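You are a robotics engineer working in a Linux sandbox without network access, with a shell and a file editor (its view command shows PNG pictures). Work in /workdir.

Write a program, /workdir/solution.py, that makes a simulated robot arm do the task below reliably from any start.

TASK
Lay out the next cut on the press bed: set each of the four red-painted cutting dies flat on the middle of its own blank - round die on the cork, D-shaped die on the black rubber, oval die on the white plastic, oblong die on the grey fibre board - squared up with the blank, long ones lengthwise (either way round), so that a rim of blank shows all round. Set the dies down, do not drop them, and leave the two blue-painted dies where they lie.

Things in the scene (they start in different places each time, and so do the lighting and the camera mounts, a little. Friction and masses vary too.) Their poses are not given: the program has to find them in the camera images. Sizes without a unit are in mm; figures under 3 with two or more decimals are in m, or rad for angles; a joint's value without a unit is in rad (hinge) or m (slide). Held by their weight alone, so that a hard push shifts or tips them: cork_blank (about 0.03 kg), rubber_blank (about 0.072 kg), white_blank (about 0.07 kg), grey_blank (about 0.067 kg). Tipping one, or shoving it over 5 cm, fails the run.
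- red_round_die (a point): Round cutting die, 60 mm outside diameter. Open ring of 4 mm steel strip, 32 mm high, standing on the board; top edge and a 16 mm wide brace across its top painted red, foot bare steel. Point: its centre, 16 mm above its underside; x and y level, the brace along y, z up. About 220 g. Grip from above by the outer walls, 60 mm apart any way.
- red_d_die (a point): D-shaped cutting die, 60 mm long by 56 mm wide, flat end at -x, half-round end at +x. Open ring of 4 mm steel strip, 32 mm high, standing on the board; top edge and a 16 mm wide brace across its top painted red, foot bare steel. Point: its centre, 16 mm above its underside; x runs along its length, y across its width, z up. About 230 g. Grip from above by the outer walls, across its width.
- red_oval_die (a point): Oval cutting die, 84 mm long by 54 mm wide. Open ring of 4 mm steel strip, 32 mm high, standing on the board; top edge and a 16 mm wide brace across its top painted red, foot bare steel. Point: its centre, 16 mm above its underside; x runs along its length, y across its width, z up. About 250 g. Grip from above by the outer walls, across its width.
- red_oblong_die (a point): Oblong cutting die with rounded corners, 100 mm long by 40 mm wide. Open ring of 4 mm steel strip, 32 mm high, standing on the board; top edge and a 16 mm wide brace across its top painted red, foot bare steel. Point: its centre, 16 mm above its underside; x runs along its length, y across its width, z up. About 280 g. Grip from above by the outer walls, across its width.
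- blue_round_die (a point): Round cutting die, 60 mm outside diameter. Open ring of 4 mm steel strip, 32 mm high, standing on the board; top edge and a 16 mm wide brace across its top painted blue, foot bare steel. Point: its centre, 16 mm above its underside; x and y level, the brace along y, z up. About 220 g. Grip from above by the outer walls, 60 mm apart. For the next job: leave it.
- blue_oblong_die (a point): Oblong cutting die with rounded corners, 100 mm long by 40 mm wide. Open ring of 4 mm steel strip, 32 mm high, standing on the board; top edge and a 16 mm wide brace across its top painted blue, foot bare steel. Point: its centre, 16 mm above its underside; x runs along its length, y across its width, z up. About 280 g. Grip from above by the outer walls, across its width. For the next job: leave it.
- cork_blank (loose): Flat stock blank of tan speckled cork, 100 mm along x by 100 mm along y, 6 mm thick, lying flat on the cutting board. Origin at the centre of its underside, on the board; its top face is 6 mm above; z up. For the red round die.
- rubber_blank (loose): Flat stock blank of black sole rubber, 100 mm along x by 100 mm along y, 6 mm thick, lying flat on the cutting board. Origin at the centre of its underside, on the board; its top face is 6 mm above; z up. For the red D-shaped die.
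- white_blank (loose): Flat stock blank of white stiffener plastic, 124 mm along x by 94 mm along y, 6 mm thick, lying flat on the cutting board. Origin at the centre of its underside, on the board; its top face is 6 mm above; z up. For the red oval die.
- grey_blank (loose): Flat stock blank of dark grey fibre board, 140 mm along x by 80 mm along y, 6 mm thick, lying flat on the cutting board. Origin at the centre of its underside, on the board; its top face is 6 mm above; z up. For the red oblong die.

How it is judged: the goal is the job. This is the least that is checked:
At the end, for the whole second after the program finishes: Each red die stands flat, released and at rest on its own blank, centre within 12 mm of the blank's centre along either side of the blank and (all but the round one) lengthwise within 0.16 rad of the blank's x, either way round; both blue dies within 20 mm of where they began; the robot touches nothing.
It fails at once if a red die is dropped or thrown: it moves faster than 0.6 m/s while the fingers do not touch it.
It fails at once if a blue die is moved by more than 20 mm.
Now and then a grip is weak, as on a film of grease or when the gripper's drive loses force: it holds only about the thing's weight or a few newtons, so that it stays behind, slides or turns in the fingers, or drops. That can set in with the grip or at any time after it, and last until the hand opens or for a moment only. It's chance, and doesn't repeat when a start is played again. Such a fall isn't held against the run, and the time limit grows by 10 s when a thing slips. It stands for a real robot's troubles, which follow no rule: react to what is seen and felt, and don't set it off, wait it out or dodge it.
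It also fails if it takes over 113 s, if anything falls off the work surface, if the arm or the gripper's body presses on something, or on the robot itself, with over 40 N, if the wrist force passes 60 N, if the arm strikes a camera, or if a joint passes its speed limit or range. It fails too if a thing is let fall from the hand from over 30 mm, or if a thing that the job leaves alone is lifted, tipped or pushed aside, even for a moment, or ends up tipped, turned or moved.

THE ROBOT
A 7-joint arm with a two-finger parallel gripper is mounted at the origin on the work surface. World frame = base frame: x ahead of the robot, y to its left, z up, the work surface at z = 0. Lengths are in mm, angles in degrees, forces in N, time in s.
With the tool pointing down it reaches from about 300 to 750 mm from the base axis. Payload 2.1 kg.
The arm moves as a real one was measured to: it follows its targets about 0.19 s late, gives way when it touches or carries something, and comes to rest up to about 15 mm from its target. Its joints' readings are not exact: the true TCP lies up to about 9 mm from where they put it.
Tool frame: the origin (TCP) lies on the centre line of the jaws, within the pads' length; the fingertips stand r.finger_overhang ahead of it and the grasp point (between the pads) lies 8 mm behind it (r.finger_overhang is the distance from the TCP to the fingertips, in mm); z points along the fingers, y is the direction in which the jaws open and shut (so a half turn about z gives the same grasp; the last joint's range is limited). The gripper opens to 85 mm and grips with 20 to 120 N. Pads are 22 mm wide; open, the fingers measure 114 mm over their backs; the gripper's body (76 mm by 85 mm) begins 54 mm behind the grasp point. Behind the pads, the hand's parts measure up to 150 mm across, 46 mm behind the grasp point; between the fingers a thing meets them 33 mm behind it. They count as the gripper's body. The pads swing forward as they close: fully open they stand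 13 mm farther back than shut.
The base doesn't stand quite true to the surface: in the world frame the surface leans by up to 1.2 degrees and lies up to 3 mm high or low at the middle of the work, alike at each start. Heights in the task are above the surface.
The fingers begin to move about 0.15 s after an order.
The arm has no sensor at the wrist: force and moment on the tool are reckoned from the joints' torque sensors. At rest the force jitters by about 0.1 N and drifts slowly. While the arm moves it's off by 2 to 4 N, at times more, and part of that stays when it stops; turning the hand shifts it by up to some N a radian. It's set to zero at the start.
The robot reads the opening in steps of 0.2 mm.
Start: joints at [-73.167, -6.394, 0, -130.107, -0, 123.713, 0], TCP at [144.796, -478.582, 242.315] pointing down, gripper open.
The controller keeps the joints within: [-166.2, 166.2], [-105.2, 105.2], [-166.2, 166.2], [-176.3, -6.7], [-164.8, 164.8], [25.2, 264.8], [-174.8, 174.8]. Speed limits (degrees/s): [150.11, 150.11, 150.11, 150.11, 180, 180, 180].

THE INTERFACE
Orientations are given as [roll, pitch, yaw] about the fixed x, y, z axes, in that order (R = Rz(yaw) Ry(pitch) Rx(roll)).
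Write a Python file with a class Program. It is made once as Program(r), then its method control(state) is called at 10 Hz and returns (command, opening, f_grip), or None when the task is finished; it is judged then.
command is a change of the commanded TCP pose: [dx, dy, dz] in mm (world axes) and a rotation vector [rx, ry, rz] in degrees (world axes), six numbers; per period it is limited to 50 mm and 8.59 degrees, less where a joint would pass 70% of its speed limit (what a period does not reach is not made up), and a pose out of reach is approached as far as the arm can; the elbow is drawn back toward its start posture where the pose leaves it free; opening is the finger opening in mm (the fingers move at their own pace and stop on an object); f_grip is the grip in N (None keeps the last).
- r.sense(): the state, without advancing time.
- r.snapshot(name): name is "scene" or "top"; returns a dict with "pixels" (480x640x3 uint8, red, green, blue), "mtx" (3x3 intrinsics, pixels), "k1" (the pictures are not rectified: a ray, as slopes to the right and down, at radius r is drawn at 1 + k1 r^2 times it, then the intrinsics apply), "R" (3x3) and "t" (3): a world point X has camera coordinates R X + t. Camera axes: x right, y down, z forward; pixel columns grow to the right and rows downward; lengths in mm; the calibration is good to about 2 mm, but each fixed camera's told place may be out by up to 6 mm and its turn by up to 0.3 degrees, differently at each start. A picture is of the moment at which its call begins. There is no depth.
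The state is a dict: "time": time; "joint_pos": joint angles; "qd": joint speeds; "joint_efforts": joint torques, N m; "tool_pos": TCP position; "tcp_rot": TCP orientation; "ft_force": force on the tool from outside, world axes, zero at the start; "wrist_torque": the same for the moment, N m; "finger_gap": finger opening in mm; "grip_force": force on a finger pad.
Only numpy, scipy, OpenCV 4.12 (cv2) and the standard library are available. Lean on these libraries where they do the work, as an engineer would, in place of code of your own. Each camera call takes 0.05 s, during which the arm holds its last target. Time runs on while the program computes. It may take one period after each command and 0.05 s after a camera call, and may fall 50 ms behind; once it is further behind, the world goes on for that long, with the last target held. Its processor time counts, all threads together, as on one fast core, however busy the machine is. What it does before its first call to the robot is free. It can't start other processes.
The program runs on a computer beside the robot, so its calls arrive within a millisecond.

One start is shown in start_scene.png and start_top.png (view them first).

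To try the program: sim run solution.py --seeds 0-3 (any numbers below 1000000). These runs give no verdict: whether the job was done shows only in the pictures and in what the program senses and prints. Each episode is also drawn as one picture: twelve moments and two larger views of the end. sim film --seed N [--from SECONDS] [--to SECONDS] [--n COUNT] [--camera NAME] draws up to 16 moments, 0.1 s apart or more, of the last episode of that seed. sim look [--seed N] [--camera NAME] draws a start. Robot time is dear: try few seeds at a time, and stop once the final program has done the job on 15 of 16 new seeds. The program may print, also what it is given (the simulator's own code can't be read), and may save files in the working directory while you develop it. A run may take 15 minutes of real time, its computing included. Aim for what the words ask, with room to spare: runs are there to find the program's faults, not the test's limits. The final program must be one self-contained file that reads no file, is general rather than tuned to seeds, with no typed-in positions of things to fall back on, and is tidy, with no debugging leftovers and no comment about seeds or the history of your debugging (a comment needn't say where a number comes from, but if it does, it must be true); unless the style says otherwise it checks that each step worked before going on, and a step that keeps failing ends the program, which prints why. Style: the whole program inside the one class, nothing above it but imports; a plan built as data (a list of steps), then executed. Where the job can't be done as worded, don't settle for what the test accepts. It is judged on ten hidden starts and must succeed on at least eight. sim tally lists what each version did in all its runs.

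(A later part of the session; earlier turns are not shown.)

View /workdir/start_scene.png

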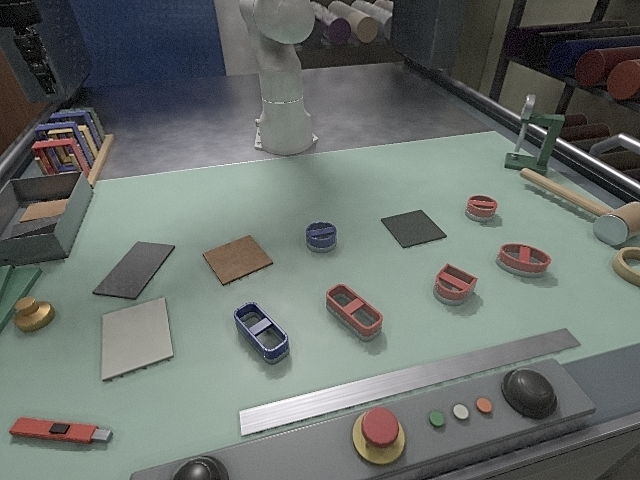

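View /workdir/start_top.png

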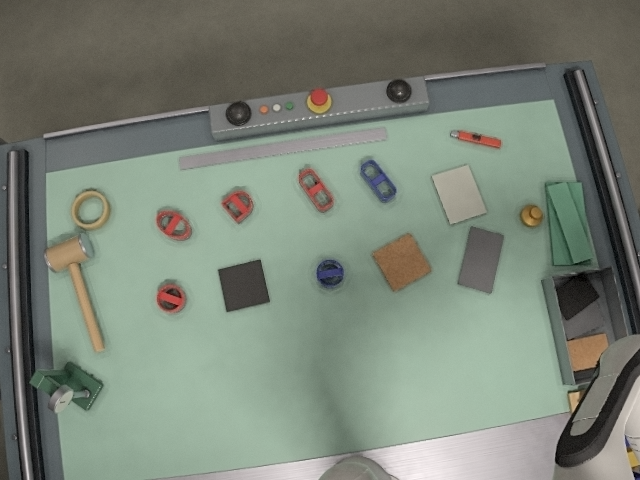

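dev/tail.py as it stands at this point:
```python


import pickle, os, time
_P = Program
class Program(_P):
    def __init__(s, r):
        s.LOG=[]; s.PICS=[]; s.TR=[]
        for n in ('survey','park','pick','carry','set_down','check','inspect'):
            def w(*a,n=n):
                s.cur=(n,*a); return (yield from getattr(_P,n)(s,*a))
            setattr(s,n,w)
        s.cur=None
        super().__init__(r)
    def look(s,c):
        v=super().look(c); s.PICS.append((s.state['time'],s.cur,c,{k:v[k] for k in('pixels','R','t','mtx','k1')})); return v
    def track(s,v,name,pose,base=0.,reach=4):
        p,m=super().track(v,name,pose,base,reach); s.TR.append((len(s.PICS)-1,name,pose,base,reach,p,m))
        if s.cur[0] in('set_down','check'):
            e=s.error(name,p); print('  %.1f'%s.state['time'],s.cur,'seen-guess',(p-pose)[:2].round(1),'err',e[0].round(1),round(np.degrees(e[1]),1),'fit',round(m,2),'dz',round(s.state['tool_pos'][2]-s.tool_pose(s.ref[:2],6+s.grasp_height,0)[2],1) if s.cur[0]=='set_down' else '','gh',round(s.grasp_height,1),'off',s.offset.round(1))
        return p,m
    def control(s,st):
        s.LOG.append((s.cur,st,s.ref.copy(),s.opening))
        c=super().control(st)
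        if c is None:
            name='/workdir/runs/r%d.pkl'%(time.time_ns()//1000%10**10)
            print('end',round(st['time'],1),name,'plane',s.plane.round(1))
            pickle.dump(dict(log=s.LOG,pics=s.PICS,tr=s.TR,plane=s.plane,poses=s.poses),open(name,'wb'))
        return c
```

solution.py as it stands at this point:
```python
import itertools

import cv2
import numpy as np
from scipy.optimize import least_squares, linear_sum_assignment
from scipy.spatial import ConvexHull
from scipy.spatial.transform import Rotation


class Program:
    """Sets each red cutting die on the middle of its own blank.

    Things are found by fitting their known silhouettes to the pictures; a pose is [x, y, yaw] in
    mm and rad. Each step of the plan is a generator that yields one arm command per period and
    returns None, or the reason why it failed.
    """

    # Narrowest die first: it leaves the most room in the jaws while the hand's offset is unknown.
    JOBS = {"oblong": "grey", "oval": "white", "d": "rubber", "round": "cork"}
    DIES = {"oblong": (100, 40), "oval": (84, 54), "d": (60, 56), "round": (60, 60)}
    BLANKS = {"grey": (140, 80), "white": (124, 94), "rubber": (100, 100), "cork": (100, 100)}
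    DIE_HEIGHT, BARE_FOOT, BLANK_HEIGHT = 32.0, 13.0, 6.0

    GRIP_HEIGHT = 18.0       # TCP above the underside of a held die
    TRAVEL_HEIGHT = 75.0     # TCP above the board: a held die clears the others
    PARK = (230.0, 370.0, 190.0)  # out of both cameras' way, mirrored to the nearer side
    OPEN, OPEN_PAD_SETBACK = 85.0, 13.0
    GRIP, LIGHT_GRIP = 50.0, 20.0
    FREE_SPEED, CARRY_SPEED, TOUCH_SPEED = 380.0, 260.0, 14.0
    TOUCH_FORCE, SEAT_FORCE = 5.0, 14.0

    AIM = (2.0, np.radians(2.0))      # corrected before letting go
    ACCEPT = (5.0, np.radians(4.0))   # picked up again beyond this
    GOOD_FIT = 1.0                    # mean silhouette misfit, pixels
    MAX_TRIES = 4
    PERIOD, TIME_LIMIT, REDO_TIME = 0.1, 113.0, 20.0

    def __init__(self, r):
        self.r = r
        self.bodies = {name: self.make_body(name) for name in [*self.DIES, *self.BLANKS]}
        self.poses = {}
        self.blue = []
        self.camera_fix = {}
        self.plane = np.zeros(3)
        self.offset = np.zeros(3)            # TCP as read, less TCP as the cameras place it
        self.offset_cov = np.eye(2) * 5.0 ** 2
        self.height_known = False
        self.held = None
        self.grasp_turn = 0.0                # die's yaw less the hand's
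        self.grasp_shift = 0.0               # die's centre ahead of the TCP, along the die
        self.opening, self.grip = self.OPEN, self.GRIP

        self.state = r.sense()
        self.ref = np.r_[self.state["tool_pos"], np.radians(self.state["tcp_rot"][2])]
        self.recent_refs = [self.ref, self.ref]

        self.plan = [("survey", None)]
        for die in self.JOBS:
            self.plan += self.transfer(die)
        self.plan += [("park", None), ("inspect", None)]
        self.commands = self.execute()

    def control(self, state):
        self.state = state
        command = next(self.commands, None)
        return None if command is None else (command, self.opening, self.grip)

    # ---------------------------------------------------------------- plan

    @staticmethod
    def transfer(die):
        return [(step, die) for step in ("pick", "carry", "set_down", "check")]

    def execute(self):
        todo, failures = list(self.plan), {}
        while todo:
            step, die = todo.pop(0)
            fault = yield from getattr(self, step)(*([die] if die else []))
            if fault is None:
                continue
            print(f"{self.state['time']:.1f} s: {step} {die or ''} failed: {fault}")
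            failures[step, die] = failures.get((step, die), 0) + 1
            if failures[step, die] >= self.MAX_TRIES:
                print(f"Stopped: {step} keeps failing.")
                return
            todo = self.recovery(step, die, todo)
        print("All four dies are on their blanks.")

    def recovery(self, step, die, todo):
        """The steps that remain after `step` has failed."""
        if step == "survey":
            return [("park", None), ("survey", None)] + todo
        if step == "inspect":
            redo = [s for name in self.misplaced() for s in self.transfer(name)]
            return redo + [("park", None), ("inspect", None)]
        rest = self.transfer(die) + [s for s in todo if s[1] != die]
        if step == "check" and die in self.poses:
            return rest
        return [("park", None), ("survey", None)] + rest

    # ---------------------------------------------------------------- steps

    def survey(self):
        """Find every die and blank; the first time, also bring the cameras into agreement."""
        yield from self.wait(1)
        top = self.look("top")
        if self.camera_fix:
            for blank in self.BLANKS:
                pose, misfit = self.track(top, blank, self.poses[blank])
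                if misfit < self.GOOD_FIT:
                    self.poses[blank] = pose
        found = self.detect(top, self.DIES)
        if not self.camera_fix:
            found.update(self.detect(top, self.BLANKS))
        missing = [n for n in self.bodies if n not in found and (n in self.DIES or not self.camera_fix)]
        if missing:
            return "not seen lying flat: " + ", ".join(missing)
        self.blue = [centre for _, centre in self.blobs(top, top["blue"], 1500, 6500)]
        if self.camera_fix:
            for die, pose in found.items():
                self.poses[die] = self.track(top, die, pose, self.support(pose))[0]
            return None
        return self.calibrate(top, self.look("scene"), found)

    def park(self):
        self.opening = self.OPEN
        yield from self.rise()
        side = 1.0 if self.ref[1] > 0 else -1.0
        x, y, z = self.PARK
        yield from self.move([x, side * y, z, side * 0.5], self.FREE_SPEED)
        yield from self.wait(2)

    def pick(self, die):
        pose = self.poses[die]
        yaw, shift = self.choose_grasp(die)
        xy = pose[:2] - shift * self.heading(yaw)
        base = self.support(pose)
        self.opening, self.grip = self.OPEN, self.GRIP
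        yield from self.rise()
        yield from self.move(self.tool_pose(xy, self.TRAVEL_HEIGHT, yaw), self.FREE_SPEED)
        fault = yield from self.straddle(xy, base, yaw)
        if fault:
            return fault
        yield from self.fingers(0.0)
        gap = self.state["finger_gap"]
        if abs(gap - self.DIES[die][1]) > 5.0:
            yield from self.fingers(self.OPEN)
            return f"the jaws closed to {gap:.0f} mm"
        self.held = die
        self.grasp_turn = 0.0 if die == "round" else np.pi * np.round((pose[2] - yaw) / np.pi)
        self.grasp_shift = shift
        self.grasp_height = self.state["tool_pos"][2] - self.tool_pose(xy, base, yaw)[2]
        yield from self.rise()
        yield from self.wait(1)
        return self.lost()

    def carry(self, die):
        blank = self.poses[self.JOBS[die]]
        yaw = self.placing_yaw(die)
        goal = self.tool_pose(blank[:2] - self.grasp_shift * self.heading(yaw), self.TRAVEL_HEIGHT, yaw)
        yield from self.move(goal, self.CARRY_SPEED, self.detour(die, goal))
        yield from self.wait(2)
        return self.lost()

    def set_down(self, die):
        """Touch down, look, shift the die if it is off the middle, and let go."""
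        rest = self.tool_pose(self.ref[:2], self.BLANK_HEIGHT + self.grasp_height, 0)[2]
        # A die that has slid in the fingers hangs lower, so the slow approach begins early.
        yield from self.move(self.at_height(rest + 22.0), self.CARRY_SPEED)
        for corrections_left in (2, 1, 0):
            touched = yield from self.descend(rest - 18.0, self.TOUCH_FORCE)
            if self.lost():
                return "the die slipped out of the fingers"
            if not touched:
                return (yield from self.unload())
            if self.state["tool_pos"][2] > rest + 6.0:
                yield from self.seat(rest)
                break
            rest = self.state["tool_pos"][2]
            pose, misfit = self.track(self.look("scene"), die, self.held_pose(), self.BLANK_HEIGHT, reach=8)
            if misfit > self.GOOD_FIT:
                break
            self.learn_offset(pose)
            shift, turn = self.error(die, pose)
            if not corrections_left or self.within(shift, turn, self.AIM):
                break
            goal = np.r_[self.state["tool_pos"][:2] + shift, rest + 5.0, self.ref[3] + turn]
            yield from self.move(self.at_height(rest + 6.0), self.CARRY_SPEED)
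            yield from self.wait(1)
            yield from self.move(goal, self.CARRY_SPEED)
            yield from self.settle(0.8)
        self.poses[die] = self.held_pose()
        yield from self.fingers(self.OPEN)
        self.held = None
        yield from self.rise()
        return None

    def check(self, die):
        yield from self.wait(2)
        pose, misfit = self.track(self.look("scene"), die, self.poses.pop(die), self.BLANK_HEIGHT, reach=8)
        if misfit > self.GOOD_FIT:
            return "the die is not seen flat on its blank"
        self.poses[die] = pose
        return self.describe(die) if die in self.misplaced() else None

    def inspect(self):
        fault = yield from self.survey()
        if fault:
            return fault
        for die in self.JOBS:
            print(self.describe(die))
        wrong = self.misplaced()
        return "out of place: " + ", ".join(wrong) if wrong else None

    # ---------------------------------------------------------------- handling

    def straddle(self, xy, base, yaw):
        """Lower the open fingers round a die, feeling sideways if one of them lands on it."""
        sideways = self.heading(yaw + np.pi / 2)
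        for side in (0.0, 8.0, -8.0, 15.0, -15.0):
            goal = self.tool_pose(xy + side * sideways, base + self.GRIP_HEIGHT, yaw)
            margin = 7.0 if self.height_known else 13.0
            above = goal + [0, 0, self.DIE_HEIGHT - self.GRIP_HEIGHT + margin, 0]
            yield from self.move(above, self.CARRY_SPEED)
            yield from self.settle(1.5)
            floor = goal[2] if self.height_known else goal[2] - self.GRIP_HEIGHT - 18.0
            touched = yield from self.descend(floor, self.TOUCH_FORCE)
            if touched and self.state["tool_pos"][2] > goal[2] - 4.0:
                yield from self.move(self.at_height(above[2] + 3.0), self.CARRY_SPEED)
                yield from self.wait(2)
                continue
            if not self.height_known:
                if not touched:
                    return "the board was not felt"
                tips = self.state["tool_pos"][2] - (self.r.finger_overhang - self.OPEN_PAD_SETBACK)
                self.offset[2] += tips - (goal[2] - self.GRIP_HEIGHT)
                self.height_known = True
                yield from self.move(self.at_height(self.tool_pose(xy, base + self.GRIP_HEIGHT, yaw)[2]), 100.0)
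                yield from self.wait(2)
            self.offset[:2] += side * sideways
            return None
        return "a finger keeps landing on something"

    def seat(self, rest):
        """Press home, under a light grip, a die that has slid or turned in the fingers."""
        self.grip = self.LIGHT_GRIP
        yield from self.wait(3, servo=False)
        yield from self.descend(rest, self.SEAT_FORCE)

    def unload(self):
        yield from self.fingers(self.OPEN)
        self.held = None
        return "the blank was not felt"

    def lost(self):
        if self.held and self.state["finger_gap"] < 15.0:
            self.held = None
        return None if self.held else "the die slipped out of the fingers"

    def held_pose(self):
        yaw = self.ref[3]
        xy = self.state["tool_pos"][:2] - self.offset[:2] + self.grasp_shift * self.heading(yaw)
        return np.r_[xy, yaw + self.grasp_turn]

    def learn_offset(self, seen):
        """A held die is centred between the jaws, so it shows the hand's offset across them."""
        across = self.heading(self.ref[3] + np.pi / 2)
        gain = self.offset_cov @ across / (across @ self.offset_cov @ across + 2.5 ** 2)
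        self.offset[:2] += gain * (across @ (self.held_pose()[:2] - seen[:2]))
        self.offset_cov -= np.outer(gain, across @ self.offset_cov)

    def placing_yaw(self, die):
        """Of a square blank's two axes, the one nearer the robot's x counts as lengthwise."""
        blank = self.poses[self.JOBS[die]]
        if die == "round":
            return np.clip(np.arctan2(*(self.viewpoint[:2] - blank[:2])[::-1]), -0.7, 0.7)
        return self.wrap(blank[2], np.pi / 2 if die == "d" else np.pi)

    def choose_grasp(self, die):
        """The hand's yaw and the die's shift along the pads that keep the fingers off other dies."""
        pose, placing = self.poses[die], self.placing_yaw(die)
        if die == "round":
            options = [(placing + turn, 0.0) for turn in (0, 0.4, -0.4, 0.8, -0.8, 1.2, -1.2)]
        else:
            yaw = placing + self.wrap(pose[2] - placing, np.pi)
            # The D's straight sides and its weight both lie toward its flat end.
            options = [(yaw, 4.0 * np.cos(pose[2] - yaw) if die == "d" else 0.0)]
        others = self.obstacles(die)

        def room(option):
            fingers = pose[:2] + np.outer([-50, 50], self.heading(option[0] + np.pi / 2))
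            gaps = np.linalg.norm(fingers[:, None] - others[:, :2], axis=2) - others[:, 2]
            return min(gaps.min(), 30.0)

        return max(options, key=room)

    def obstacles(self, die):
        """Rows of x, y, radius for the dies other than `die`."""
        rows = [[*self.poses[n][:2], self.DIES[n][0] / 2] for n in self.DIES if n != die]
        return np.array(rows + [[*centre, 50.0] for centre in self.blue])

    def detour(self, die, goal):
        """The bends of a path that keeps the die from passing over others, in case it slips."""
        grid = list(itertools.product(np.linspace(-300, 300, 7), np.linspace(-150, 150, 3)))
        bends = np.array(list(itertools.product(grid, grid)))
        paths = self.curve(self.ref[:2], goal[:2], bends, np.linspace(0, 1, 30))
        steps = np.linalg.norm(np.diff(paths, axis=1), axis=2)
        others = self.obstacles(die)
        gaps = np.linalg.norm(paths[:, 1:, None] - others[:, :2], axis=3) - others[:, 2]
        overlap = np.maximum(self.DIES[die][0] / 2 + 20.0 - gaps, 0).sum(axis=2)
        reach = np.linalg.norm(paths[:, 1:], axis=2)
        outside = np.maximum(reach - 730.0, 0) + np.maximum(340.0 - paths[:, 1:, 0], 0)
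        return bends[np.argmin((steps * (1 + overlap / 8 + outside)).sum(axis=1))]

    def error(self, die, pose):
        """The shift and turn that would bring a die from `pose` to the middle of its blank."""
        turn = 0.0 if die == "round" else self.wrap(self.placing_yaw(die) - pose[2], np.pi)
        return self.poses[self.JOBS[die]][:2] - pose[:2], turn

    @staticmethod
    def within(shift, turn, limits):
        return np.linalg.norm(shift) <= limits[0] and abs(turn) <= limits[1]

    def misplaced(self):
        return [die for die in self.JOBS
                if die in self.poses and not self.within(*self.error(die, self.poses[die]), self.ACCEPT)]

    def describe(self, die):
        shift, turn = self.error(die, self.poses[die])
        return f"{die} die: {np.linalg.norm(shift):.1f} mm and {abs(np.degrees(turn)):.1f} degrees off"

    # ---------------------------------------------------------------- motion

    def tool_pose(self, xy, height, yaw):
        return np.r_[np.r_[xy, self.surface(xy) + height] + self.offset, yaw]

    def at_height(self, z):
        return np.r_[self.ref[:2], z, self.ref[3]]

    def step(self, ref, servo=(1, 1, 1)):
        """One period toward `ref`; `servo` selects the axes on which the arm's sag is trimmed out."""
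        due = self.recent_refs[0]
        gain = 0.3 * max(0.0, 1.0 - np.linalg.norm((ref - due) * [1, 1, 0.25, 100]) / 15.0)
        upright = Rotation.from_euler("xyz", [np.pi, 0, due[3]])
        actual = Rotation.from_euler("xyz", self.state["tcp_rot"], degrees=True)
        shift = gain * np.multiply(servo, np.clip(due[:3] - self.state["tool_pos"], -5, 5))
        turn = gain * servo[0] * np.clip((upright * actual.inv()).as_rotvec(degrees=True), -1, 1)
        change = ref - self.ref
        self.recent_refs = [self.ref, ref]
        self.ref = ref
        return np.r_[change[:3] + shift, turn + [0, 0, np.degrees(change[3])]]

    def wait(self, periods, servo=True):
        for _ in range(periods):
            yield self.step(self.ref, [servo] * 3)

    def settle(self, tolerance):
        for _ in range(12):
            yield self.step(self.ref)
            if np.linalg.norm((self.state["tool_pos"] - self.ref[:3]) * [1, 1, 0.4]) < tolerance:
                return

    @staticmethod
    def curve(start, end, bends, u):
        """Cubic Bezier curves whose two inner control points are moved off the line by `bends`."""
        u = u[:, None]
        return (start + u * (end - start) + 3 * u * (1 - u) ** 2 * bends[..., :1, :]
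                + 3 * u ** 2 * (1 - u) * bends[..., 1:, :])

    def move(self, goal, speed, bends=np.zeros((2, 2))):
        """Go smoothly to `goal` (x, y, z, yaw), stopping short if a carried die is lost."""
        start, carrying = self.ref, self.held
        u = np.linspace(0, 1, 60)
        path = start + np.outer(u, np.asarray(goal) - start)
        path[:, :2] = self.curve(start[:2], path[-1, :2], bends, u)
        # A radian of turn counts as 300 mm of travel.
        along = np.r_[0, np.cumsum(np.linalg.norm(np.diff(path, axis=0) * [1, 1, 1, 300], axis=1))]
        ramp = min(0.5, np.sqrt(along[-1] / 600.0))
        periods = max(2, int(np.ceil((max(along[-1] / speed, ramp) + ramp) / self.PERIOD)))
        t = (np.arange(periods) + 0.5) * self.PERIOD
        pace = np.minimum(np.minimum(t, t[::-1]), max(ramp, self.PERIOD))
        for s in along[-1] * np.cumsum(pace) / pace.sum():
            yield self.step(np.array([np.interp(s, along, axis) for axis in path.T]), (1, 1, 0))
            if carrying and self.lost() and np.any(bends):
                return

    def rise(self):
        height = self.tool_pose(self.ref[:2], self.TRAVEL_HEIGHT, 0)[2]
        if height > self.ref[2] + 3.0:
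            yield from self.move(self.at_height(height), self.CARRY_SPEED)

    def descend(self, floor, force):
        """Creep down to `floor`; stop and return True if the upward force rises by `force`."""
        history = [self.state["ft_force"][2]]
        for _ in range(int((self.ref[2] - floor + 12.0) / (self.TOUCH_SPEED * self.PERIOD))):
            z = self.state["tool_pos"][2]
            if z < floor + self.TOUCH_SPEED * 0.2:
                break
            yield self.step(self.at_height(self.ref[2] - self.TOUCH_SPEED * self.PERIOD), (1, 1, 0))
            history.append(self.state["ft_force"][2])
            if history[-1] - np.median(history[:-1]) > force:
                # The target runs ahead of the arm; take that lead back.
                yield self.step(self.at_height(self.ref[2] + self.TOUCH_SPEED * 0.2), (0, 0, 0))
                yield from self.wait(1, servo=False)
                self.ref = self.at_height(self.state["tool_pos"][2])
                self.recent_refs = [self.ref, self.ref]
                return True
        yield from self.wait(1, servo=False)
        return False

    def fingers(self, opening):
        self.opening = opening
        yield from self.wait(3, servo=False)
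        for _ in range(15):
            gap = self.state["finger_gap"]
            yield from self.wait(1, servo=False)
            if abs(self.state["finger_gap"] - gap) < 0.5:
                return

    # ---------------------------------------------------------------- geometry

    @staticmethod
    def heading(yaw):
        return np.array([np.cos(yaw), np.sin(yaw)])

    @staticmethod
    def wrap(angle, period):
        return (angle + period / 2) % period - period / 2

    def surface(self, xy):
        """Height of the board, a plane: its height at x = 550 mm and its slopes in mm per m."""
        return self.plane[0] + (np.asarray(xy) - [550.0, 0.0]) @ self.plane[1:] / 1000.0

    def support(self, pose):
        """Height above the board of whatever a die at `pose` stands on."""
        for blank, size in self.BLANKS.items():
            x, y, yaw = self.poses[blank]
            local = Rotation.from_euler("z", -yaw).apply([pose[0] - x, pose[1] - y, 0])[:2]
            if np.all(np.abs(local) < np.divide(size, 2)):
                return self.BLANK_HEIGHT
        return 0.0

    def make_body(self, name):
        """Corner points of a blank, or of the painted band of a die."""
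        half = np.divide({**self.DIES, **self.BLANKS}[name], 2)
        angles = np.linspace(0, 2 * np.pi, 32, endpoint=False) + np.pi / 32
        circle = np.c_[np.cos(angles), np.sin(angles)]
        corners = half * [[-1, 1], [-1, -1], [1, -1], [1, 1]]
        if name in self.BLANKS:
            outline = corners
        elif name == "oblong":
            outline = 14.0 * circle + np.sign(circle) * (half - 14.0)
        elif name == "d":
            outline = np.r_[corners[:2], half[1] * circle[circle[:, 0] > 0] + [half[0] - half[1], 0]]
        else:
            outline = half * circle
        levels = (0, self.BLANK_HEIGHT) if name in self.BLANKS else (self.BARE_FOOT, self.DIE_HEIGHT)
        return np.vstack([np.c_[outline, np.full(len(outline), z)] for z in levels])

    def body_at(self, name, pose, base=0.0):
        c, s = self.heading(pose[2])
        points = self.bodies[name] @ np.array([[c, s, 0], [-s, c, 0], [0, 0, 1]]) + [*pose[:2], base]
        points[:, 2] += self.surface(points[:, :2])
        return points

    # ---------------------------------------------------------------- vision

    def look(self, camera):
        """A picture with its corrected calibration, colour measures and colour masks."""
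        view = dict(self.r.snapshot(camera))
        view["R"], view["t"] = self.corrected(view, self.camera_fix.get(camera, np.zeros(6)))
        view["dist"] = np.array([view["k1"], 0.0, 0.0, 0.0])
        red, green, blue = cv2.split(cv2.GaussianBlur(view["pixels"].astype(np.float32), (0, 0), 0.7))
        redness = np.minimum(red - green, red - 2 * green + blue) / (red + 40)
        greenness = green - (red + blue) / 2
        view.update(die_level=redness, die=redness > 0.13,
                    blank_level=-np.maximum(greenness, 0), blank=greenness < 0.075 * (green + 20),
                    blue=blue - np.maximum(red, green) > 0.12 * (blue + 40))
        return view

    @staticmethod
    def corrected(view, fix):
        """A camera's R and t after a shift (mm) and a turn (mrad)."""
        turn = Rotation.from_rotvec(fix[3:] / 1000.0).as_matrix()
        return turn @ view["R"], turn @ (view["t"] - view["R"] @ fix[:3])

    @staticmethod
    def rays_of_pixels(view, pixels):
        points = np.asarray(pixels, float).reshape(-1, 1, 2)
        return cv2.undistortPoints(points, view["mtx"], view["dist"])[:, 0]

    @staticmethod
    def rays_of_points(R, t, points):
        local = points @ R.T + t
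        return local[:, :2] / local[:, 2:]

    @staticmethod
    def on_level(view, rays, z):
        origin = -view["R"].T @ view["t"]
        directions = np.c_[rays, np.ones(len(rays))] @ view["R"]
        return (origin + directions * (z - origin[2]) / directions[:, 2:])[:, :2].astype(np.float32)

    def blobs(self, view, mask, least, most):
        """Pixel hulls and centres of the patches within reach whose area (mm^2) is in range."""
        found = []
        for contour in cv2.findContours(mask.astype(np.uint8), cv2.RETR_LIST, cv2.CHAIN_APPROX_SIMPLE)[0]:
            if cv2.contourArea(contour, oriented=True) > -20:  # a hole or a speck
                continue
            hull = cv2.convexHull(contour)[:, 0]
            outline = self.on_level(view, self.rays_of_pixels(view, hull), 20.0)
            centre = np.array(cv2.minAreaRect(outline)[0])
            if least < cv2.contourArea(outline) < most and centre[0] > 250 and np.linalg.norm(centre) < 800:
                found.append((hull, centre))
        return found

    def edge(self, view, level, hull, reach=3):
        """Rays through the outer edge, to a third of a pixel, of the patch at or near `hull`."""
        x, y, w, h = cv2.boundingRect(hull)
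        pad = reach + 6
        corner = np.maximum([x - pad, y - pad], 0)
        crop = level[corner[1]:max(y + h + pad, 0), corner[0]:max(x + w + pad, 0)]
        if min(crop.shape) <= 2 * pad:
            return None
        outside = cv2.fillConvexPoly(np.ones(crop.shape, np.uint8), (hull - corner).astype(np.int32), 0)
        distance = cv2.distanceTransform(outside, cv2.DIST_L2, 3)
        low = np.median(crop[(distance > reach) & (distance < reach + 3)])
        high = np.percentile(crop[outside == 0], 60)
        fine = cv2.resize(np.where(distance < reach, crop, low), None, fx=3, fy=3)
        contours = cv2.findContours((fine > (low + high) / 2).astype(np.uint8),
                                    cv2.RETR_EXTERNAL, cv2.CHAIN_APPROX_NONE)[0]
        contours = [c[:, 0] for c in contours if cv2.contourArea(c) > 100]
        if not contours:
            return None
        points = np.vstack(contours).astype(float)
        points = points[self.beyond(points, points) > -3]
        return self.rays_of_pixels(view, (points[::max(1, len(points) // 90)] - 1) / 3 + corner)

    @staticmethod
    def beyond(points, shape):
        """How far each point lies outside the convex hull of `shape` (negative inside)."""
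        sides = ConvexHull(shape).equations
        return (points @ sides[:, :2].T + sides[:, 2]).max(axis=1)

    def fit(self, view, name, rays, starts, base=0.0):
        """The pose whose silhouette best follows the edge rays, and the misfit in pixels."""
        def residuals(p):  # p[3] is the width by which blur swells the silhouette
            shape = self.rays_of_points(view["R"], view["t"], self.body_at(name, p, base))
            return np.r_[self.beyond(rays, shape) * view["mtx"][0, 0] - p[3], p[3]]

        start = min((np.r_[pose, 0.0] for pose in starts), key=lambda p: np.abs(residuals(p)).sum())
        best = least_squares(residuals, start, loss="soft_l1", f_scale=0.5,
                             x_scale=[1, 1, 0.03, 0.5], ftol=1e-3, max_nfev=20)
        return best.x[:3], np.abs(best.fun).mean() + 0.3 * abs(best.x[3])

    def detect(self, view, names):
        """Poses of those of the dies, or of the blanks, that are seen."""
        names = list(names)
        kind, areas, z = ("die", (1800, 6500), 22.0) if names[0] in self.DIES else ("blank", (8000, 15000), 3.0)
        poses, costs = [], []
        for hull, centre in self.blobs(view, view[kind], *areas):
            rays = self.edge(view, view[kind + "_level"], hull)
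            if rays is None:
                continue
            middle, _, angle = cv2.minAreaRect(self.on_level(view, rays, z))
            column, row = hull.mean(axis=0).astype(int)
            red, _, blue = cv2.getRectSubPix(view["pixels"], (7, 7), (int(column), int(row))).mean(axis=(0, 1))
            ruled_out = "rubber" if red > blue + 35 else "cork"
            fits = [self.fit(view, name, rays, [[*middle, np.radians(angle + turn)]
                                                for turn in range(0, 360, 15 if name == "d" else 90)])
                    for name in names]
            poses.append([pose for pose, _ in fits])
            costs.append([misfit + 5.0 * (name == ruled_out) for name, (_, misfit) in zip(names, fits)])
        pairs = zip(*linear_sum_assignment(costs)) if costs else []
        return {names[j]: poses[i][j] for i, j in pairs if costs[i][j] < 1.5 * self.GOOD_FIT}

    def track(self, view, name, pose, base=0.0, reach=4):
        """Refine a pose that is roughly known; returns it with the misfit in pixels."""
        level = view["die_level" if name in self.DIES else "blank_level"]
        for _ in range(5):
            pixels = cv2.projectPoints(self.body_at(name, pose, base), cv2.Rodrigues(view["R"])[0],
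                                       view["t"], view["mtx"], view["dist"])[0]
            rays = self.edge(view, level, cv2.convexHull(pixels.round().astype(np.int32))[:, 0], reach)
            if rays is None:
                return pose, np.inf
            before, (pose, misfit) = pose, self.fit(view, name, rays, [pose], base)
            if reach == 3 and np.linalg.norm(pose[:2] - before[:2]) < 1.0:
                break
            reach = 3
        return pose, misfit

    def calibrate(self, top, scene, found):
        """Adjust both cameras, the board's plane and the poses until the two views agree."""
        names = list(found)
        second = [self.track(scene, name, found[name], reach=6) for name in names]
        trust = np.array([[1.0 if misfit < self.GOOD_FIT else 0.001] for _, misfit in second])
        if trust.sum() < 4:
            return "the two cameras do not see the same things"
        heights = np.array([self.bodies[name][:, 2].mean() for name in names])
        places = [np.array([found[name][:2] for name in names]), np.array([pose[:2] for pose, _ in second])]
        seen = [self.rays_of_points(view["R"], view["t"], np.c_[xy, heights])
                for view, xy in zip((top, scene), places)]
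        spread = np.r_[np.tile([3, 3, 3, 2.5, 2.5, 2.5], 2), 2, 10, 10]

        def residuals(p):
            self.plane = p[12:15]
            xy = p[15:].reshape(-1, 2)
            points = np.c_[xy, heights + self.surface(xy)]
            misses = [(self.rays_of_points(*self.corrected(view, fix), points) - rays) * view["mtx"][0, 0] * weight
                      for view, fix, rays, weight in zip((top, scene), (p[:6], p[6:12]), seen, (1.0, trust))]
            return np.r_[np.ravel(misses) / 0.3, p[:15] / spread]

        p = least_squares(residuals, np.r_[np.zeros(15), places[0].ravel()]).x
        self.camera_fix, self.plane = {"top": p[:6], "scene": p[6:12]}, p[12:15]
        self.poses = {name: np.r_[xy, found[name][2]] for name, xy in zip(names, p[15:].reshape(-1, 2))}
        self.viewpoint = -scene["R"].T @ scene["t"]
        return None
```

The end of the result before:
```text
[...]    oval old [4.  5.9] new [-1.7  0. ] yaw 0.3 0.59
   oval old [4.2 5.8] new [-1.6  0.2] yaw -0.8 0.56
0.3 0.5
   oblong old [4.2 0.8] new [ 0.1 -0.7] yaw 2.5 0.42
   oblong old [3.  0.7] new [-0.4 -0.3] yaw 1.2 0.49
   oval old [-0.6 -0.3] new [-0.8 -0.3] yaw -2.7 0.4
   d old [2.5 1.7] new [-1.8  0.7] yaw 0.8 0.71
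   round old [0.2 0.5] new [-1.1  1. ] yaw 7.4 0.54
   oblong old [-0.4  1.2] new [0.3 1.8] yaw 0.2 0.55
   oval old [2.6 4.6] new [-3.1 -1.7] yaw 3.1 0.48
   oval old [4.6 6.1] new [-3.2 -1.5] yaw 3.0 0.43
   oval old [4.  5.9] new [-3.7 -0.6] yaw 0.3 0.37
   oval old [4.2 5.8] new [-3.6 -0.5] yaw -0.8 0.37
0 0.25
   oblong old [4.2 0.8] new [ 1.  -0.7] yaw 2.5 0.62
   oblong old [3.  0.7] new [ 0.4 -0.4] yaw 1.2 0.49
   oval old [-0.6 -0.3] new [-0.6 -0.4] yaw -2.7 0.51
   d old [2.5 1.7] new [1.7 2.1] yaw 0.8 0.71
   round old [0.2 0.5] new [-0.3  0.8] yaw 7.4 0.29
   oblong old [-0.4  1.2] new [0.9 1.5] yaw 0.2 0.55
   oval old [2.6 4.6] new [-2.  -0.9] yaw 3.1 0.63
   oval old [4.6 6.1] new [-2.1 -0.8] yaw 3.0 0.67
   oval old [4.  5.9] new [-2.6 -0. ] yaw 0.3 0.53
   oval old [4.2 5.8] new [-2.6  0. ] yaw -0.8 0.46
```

```bash
cd /workdir; cat > dev/ed.py <<'E'
import re
s=open('solution.py').read()
def sub(a,b):
    global s
    assert s.count(a)==1,a
    s=s.replace(a,b)
def method(name,new):
    global s
    m=re.search(r'    def %s\(.*?(?=\n    (def |@|# ---)|\Z)'%name,s,re.S); assert m,name
    s=s[:m.start()]+(new.strip('\n')+'\n' if new else '')+s[m.end()+(0 if new else 1):]
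def save(): open('solution.py','w').write(s)
E
cat > dev/e1.py <<'E'
from ed import *
sub("TRAVEL_HEIGHT = 75.0","TRAVEL_HEIGHT = 72.0")
sub("380.0, 260.0, 14.0","380.0, 260.0, 24.0")
sub("TOUCH_FORCE, SEAT_FORCE = 5.0, 14.0\n","""TOUCH_FORCE, SEAT_FORCE = 5.0, 8.0
    LAG = np.array([0.03, 0.23, 0.56, 0.18])  # the arm's pose as a blend of its last four targets
    MAX_TRIM = np.r_[25.0, 25.0, 30.0, np.radians([3.0, 3.0, 3.0])]
""")
sub("""    AIM = (2.0, np.radians(2.0))      # corrected before letting go
    ACCEPT = (5.0, np.radians(4.0))   # picked up again beyond this
""","""    AIM = 3.5                         # mm off the middle: corrected before letting go
    ACCEPT = (5.5, np.radians(4.5))   # picked up again beyond this ...
    ACCEPT_LATE = (9.0, np.radians(7.0))  # ... or beyond this once time is short
""")
sub("PERIOD, TIME_LIMIT, REDO_TIME = 0.1, 113.0, 20.0","PERIOD, TIME_LIMIT, TIME_PER_DIE = 0.1, 113.0, 17.0")
sub("        self.recent_refs = [self.ref, self.ref]\n\n        self.plan","""        self.trim = np.zeros(6)
        self.targets = np.tile(self.measured(), (len(self.LAG), 1))

        self.plan""")
sub("""along the die
        self.opening""","""along the die
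        self.grasp_height = self.GRIP_HEIGHT
        self.placed = set()
        self.opening""")
method("set_down",'''
    def set_down(self, die):
        """Centre the die just above its blank, touch down, look again, and let go."""
        rest = self.tool_pose(self.ref[:2], self.BLANK_HEIGHT + self.grasp_height, 0)[2]
        # A die that has slid in the fingers hangs lower, so the slow approach begins early.
        yield from self.move(self.at_height(rest + 24.0), self.CARRY_SPEED)
        touched = yield from self.descend(rest + 9.0, self.TOUCH_FORCE)
        for corrections_left in (2, 1, 0):
            if not touched and not self.lost():
                yield from self.centre(die, rest)
                yield from self.descend(rest - 18.0, self.TOUCH_FORCE)
            if self.lost():
                return self.lost()
            early = self.state["tool_pos"][2] - rest
            if early > 6.0:
                yield from self.seat(rest)
            if abs(early) > 6.0:  # the die has moved in the fingers and cannot be steered
                break
            rest += early
            seen = self.see_held(die, self.BLANK_HEIGHT)
            if seen is None:
                break
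            self.learn_offset(seen)
            if not corrections_left or np.linalg.norm(self.error(die, seen)[0]) < self.AIM:
                break
            yield from self.move(self.at_height(rest + 9.0), self.CARRY_SPEED)
            yield from self.settle(1.5)
            touched = False
        self.poses[die] = self.held_pose()
        yield from self.fingers(self.OPEN)
        self.held = None
        self.placed.add(die)
        yield from self.move(self.at_height(rest + self.TRAVEL_HEIGHT), self.CARRY_SPEED)
        return None
''')
method("unload",'''
    def centre(self, die, rest):
        """Shift a hovering die over the middle of its blank; it would stand with the TCP at `rest`."""
        yield from self.wait(2)
        seen = self.see_held(die, self.BLANK_HEIGHT + self.state["tool_pos"][2] - rest)
        if seen is not None:
            self.learn_offset(seen)
            xy = self.state["tool_pos"][:2] + self.error(die, seen)[0]
            yield from self.move(np.r_[xy, self.ref[2:]], self.CARRY_SPEED)
            yield from self.settle(1.5)

    def see_held(self, die, base):
        pose, misfit = self.track(self.look("scene"), die, self.held_pose(), base, reach=8, held=True)
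        return pose if misfit < self.GOOD_FIT else None
''')
sub("yield from self.wait(3, servo=False)\n        yield from self.descend(rest","yield from self.wait(3)\n        yield from self.descend(rest")
method("learn_offset",'''
    def learn_offset(self, seen):
        """A held die is centred between the jaws, so it shows the hand's offset across them."""
        along, across = self.heading(self.ref[3]), self.heading(self.ref[3] + np.pi / 2)
        gain = self.offset_cov @ across / (across @ self.offset_cov @ across + 3.0 ** 2)
        self.offset[:2] += gain * (across @ (self.held_pose()[:2] - seen[:2]))
        self.offset_cov -= np.outer(gain, across @ self.offset_cov)
        self.grasp_shift += along @ (seen[:2] - self.held_pose()[:2])
''')
sub('''    @staticmethod
    def within(shift, turn, limits):
        return np.linalg.norm(shift) <= limits[0] and abs(turn) <= limits[1]

''','')
method("misplaced",'''
    def misplaced(self):
        """The dies that were set down and need to be picked up again."""
        needed = self.TIME_PER_DIE * (len(self.JOBS) - len(self.placed) + 1.5)
        mm, rad = self.ACCEPT if self.state["time"] + needed < self.TIME_LIMIT else self.ACCEPT_LATE
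        errors = {die: self.error(die, self.poses[die]) for die in self.JOBS if die in self.placed}
        return [die for die, (shift, turn) in errors.items() if np.linalg.norm(shift) > mm or abs(turn) > rad]
''')
method("step",'''
    def measured(self):
        """Position, lean about x and y, and yaw of the hand."""
        yaw = self.ref[3] + self.wrap(np.radians(self.state["tcp_rot"][2]) - self.ref[3], 2 * np.pi)
        actual = Rotation.from_euler("xyz", self.state["tcp_rot"], degrees=True)
        lean = (actual * Rotation.from_euler("xyz", [np.pi, 0, yaw]).inv()).as_rotvec()
        return np.r_[self.state["tool_pos"], lean[:2], yaw]

    def step(self, ref):
        """One period toward `ref`, trimming out whatever error the arm's lag does not explain."""
        sag = self.LAG @ self.targets - self.measured()
        self.trim = np.clip(self.trim + 0.7 * (sag - self.trim), -self.MAX_TRIM, self.MAX_TRIM)
        target = np.r_[ref[:3], 0.0, 0.0, ref[3]] + self.trim
        change = target - self.targets[0]
        self.ref, self.targets = ref, np.vstack([target, self.targets[:-1]])
        return np.r_[change[:3], np.degrees(change[3:])]
''')
method("wait",'''
    def wait(self, periods):
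        for _ in range(periods):
            yield self.step(self.ref)
''')
method("settle",'''
    def settle(self, tolerance):
        for _ in range(10):
            yield self.step(self.ref)
            if np.linalg.norm((self.state["tool_pos"] - self.ref[:3]) * [1, 1, 0.4]) < tolerance:
                return
''')
sub("for axis in path.T]), (1, 1, 0))","for axis in path.T]))")
method("descend",'''
    def descend(self, floor, force):
        """Creep down to `floor`; stop there, or return True where the upward force rises by `force`."""
        history = [self.state["ft_force"][2]]
        stride = self.TOUCH_SPEED * self.PERIOD
        for _ in range(int(max(self.ref[2] - floor, 0) / stride) + 8):
            yield self.step(self.at_height(max(self.ref[2] - stride, floor)))
            z, push = self.state["tool_pos"][2], self.state["ft_force"][2]
            if push - np.median(history) > force:
                yield self.step(self.at_height(z))
                return True
            if z < floor + 2.0:
                break
            history.append(push)
        return False
''')
method("fingers",'''
    def fingers(self, opening):
        self.opening = opening
        yield from self.wait(3)
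        for _ in range(15):
            gap = self.state["finger_gap"]
            yield from self.wait(1)
            if abs(self.state["finger_gap"] - gap) < 0.5:
                return
''')
sub("""base + self.GRIP_HEIGHT, yaw)[2]), 100.0)
                yield from self.wait(2)""","""base + self.GRIP_HEIGHT, yaw)[2]), 100.0)
                yield from self.settle(1.2)""")
sub("yield from self.settle(1.5)\n            floor","yield from self.settle(2.5)\n            floor")
sub("    def detect(",'''    def fit_held(self, view, name, rays, pose, base):
        """As `fit`, for a die whose yaw the jaws fix and part of whose outline the fingers hide."""
        def misses(xy):
            shape = self.rays_of_points(view["R"], view["t"], self.body_at(name, [*xy, pose[2]], base))
            return self.beyond(rays, shape) * view["mtx"][0, 0] + 0.2

        def residuals(xy):  # an edge inside the silhouette may be a finger's, and counts for little
            miss = misses(xy)
            return np.where(miss > 0, miss, -0.5 * np.sqrt(np.log1p((miss / 0.5) ** 2)))

        xy = least_squares(residuals, pose[:2], loss="soft_l1", ftol=1e-3, max_nfev=30).x
        return np.r_[xy, pose[2]], np.median(np.abs(misses(xy)))

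    def detect(''')
sub("base=0.0, reach=4):","base=0.0, reach=4, held=False):")
sub("            before, (pose, misfit) = pose, self.fit(view, name, rays, [pose], base)\n","""            before = pose
            if held:
                pose, misfit = self.fit_held(view, name, rays, pose, base)
            else:
                pose, misfit = self.fit(view, name, rays, [pose], base)
""")
save()
E
python3 dev/e1.py; sed -i 's/def track(s,v,name,pose,base=0.,reach=4)/def track(s,v,name,pose,base=0.,reach=4,held=False)/; s/super().track(v,name,pose,base,reach)/super().track(v,name,pose,base,reach,held)/' dev/tail.py
cat solution.py dev/tail.py > dev/dbg.py; sim run dev/dbg.py --seeds 1-3
```

```text
seed 1: ran (62.93 s, 0.48 s of it while the program computed)
  peaks (forces smoothed over 0.04 s; joint_speed as a share of its limit): {'wrist_N': 11.5, 'joint_speed': 0.39}
  printed:
      14.0 ('set_down', 'oblong') seen-guess [-9.2 11.6] err [  9.5 -11.6] 0.0 fit 1.07 dz 9.3 gh 20.1 off [ 0.  0. -0.]
      15.0 ('set_down', 'oblong') seen-guess [-6.5  8.4] err [ 5.9 -8.6] 0.0 fit 0.9 dz -2.1 gh 20.1 off [ 0.  0. -0.]
      16.6 ('set_down', 'oblong') seen-guess [-0.3  2.3] err [  5.9 -10.1] 0.0 fit 1.0 dz 8.3 gh 20.1 off [-1.5 -3.4 -0. ]
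      17.9 ('set_down', 'oblong') seen-guess [0.6 1.7] err [3.7 1.1] 0.0 fit 0.76 dz -1.2 gh 20.1 off [-1.8 -4.2 -0. ]
      19.5 ('set_down', 'oblong') seen-guess [-1.1  2.2] err [-2.  -3.5] 0.0 fit 0.82 dz 8.0 gh 20.1 off [-2.1 -4.6 -0. ]
      21.2 ('set_down', 'oblong') seen-guess [ 2.9 -0.5] err [-0.9  2.3] 0.0 fit 0.98 dz -2.0 gh 20.1 off [-2.2 -5.  -0. ]
      22.8 ('check', 'oblong') seen-guess [-1.6 -0.5] err [0.9 3.3] 0.5 fit 0.25 dz  gh 20.1 off [-2.3 -5.1 -0. ]
      30.8 ('set_down', 'oval') seen-guess [2.8 5. ] err [-3.6 -4.9] 0.0 fit 0.78 dz 9.3 gh 18.7 off [-2.3 -5.1 -0. ]
      32.9 ('set_down', 'oval') seen-guess [-3.3  0.5] err [3.1 1.5] 0.0 fit 0.56 dz 1.0 gh 18.7 off [ 0.8 -6.8 -0. ]
      34.4 ('check', 'oval') seen-guess [1.  0.8] err [2.  1.4] -0.4 fit 0.5 dz  gh 18.7 off [ 1.3 -7.1 -0. ]
      42.0 ('set_down', 'd') seen-guess [ 2.7 -0.8] err [-3.6  1.3] 0.0 fit 0.57 dz 8.6 gh 17.7 off [ 1.3 -7.1 -0. ]
      44.1 ('set_down', 'd') seen-guess [ 0.9 -0. ] err [ 1.4 -2.1] 0.0 fit 0.5 dz 0.2 gh 17.7 off [ 1.3 -7.1 -0. ]
      45.6 ('check', 'd') seen-guess [1.3 2.1] err [ 0.2 -4. ] 1.9 fit 0.29 dz  gh 17.7 off [ 1.3 -7.1 -0. ]
      53.8 ('set_down', 'round') seen-guess [-0.6 -1.2] err [0.3 1.2] 0.0 fit 0.41 dz 8.6 gh 18.3 off [ 1.3 -7.1 -0. ]
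      55.1 ('set_down', 'round') seen-guess [ 1.3 -2.5] err [-3.5  1.8] 0.0 fit 0.43 dz -1.4 gh 18.3 off [ 1.7 -7.1 -0. ]
      56.6 ('set_down', 'round') seen-guess [-1.2 -0.9] err [-3.3  0.5] 0.0 fit 0.54 dz 9.0 gh 18.3 off [ 2.  -7.1 -0. ]
      57.9 ('set_down', 'round') seen-guess [ 0.  -1.4] err [0.9 0.9] 0.0 fit 0.33 dz -1.3 gh 18.3 off [ 2.4 -7.1 -0. ]
      59.3 ('check', 'round') seen-guess [-0.4 -1.1] err [0.7 1.2] 0.0 fit 0.33 dz  gh 18.3 off [ 2.6 -7.1 -0. ]
    oblong die: 2.9 mm and 0.0 degrees off
    oval die: 2.1 mm and 2.4 degrees off
    d die: 4.9 mm and 0.1 degrees off
    round die: 2.8 mm and 0.0 degrees off
    All four dies are on their blanks.
    end 61.5 /workdir/runs/r6954975207.pkl plane [-1.2  0.5 -3.8]
seed 2: ran (92.98 s, 0.38 s of it while the program computed)
  peaks (forces smoothed over 0.04 s; joint_speed as a share of its limit): {'wrist_N': 12.78, 'joint_speed': 0.41}
  printed:
      12.0 ('set_down', 'oblong') seen-guess [-0.9  6.5] err [ 0.4 -6.4] 0.0 fit 0.47 dz 8.5 gh 19.9 off [ 0.   0.  -1.4]
      14.3 ('set_down', 'oblong') seen-guess [4.2 0.7] err [-2.6  1.2] 0.0 fit 0.48 dz -1.9 gh 19.9 off [-1.  -4.4 -1.4]
      15.9 ('check', 'oblong') seen-guess [ 0.4 -0.2] err [-2.8  2.3] -0.3 fit 0.51 dz  gh 19.9 off [-1.2 -5.1 -1.4]
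      25.3 ('set_down', 'oval') seen-guess [9.3 7.2] err [-9. -7.] 0.0 fit 0.57 dz 9.4 gh 18.3 off [-1.2 -5.1 -1.4]
      27.5 ('set_down', 'oval') seen-guess [-3.2  0.7] err [ 5.1 -0.6] 0.0 fit 0.59 dz 3.8 gh 18.3 off [ 1.6 -6.6 -1.4]
      29.0 ('set_down', 'oval') seen-guess [-0.   1.1] err [1.  2.4] 0.0 fit 0.66 dz 10.7 gh 18.3 off [ 2.2 -6.9 -1.4]
      30.5 ('set_down', 'oval') seen-guess [-0.5  0.6] err [ 2.3 -0.9] 0.0 fit 0.49 dz 3.6 gh 18.3 off [ 2.5 -7.1 -1.4]
      32.0 ('check', 'oval') seen-guess [-0.4  0.9] err [ 2.5 -1.2] -0.9 fit 0.53 dz  gh 18.3 off [ 2.7 -7.2 -1.4]
      39.5 ('set_down', 'd') seen-guess [-2.9  0.1] err [2.6 0.1] 0.0 fit 0.5 dz 8.2 gh 17.9 off [ 2.7 -7.2 -1.4]
      40.7 ('set_down', 'd') seen-guess [1.6 0.7] err [-1.3  0.2] 0.0 fit 0.39 dz -1.1 gh 17.9 off [ 2.7 -7.3 -1.4]
      42.2 ('check', 'd') seen-guess [-0.6  1.2] err [-0.7 -0.5] -5.9 fit 0.55 dz  gh 17.9 off [ 2.7 -7.3 -1.4]
    42.2 s: check d failed: d die: 0.8 mm and 5.9 degrees off
      47.8 ('set_down', 'd') seen-guess [-2.4 -0.3] err [1.3 0.2] 0.0 fit 0.35 dz 8.6 gh 18.0 off [ 2.7 -7.3 -1.4]
      48.9 ('set_down', 'd') seen-guess [0.3 0.3] err [ 0.4 -1.1] 0.0 fit 0.22 dz 0.7 gh 18.0 off [ 2.7 -7.3 -1.4]
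      50.3 ('check', 'd') seen-guess [-0.1  1.2] err [ 0.5 -2.1] -5.3 fit 0.52 dz  gh 18.0 off [ 2.7 -7.4 -1.4]
    50.3 s: check d failed: d die: 2.2 mm and 5.3 degrees off
      56.0 ('set_down', 'd') seen-guess [-4.7 -0.2] err [3.8 0.7] 0.0 fit 0.39 dz 8.2 gh 17.9 off [ 2.7 -7.4 -1.4]
      57.4 ('set_down', 'd') seen-guess [1.3 0.6] err [-0.9 -0.5] 0.0 fit 0.3 dz -0.8 gh 17.9 off [ 2.7 -7.4 -1.4]
      58.9 ('check', 'd') seen-guess [-0.6  1.1] err [-0.3 -1.2] -4.9 fit 0.6 dz  gh 17.9 off [ 2.7 -7.4 -1.4]
    58.9 s: check d failed: d die: 1.2 mm and 4.9 degrees off
      64.5 ('set_down', 'd') seen-guess [-1.5  0.6] err [ 0.5 -0. ] 0.0 fit 0.47 dz 8.6 gh 18.4 off [ 2.7 -7.4 -1.4]
      65.6 ('set_down', 'd') seen-guess [0.7 0.7] err [-0.4 -0.4] 0.0 fit 0.42 dz 0.0 gh 18.4 off [ 2.7 -7.5 -1.4]
      67.0 ('check', 'd') seen-guess [-0.4  0.7] err [-0.  -0.5] -1.5 fit 0.61 dz  gh 18.4 off [ 2.7 -7.5 -1.4]
      74.2 ('set_down', 'round') seen-guess [-0.2  1.9] err [ 1.3 -2. ] 0.0 fit 0.42 dz 8.8 gh 18.2 off [ 2.7 -7.5 -1.4]
      75.3 ('set_down', 'round') seen-guess [0.8 1. ] err [0.3 0.4] 0.0 fit 0.27 dz -0.6 gh 18.2 off [ 1.9 -7.7 -1.4]
      76.8 ('check', 'round') seen-guess [1.8 0.9] err [-1.2  0.4] 0.0 fit 0.58 dz  gh 18.2 off [ 1.4 -7.8 -1.4]
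    oblong die: 1.9 mm and 0.1 degrees off
    oval die: 3.8 mm and 1.0 degrees off
    d die: 1.7 mm and 6.2 degrees off
    round die: 1.0 mm and 0.0 degrees off
    79.1 s: inspect  failed: out of place: d
      86.1 ('set_down', 'd') seen-guess [1.  0.2] err [-1.7 -0.3] 0.0 fit 0.5 dz 8.2 gh 17.9 off [ 1.4 -7.8 -1.4]
      88.2 ('set_down', 'd') seen-guess [2.5 0.3] err [-0.9 -0.8] 0.0 fit 0.44 dz -0.4 gh 17.9 off [ 1.4 -7.8 -1.4]
      89.7 ('check', 'd') seen-guess [-0.9  0.8] err [ 0.  -1.6] -6.1 fit 0.56 dz  gh 17.9 off [ 1.4 -7.8 -1.4]
    oblong die: 1.9 mm and 0.1 degrees off
    oval die: 3.8 mm and 1.1 degrees off
    d die: 1.0 mm and 1.0 degrees off
    round die: 1.2 mm and 0.0 degrees off
    All four dies are on their blanks.
    end 91.5 /workdir/runs/r7087931678.pkl plane [-0.1 -0.9 -1.8]
seed 3: ran (53.83 s, 0.47 s of it while the program computed)
  peaks (forces smoothed over 0.04 s; joint_speed as a share of its limit): {'wrist_N': 11.45, 'joint_speed': 0.38}
  printed:
      14.0 ('set_down', 'oblong') seen-guess [-6.8  5.7] err [ 7.1 -5.9] 0.0 fit 0.59 dz 9.3 gh 19.6 off [ 0.   0.  -0.8]
      15.5 ('set_down', 'oblong') seen-guess [ 2.2 -0.4] err [-2.5  1.3] 0.0 fit 0.75 dz -0.9 gh 19.6 off [-0.8 -2.1 -0.8]
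      17.1 ('check', 'oblong') seen-guess [ 0.1 -0.9] err [-2.5  2.4] -0.1 fit 0.34 dz  gh 19.6 off [-0.8 -2.3 -0.8]
      24.7 ('set_down', 'oval') seen-guess [0.2 3.6] err [-0.6 -3.6] 0.0 fit 0.38 dz 8.7 gh 18.3 off [-0.8 -2.3 -0.8]
      26.9 ('set_down', 'oval') seen-guess [0.1 1.4] err [ 0.2 -0.5] 0.0 fit 0.61 dz -0.2 gh 18.3 off [ 1.3 -3.4 -0.8]
      28.4 ('check', 'oval') seen-guess [ 0.8 -0.1] err [-0.9  0.3] 2.7 fit 0.19 dz  gh 18.3 off [ 1.8 -3.7 -0.8]
      36.4 ('set_down', 'd') seen-guess [-0.9  3.6] err [ 1.2 -3.5] 0.0 fit 0.29 dz 8.8 gh 17.2 off [ 1.8 -3.7 -0.8]
      38.2 ('set_down', 'd') seen-guess [2.9 1.6] err [-1.1  1.2] 0.0 fit 0.19 dz -1.5 gh 17.2 off [ 1.  -4.3 -0.8]
      39.7 ('check', 'd') seen-guess [-0.3  2. ] err [-0.2  1. ] -3.2 fit 0.55 dz  gh 17.2 off [ 0.5 -4.7 -0.8]
      47.1 ('set_down', 'round') seen-guess [ 1.1 -0.6] err [-2.3  0.4] 0.0 fit 0.59 dz 9.1 gh 18.3 off [ 0.5 -4.7 -0.8]
      48.9 ('set_down', 'round') seen-guess [ 0.9 -0.6] err [-0.7  0.5] 0.0 fit 0.33 dz 0.7 gh 18.3 off [ 0.5 -4.7 -0.8]
      50.3 ('check', 'round') seen-guess [-1.9 -0.3] err [1.1 0.5] 0.0 fit 0.54 dz  gh 18.3 off [ 0.6 -4.6 -0.8]
    oblong die: 1.6 mm and 0.0 degrees off
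    oval die: 0.6 mm and 1.2 degrees off
    d die: 2.1 mm and 1.6 degrees off
    round die: 3.0 mm and 0.0 degrees off
    All four dies are on their blanks.
    end 52.4 /workdir/runs/r6920841699.pkl plane [-0.6  0.  -7.3]
seed 1 drawn, picture: /workdir/pics/film_14_1.png
seed 2 drawn, picture: /workdir/pics/film_14_2.png
seed 3 drawn, picture: /workdir/pics/film_14_3.png
3 run
```

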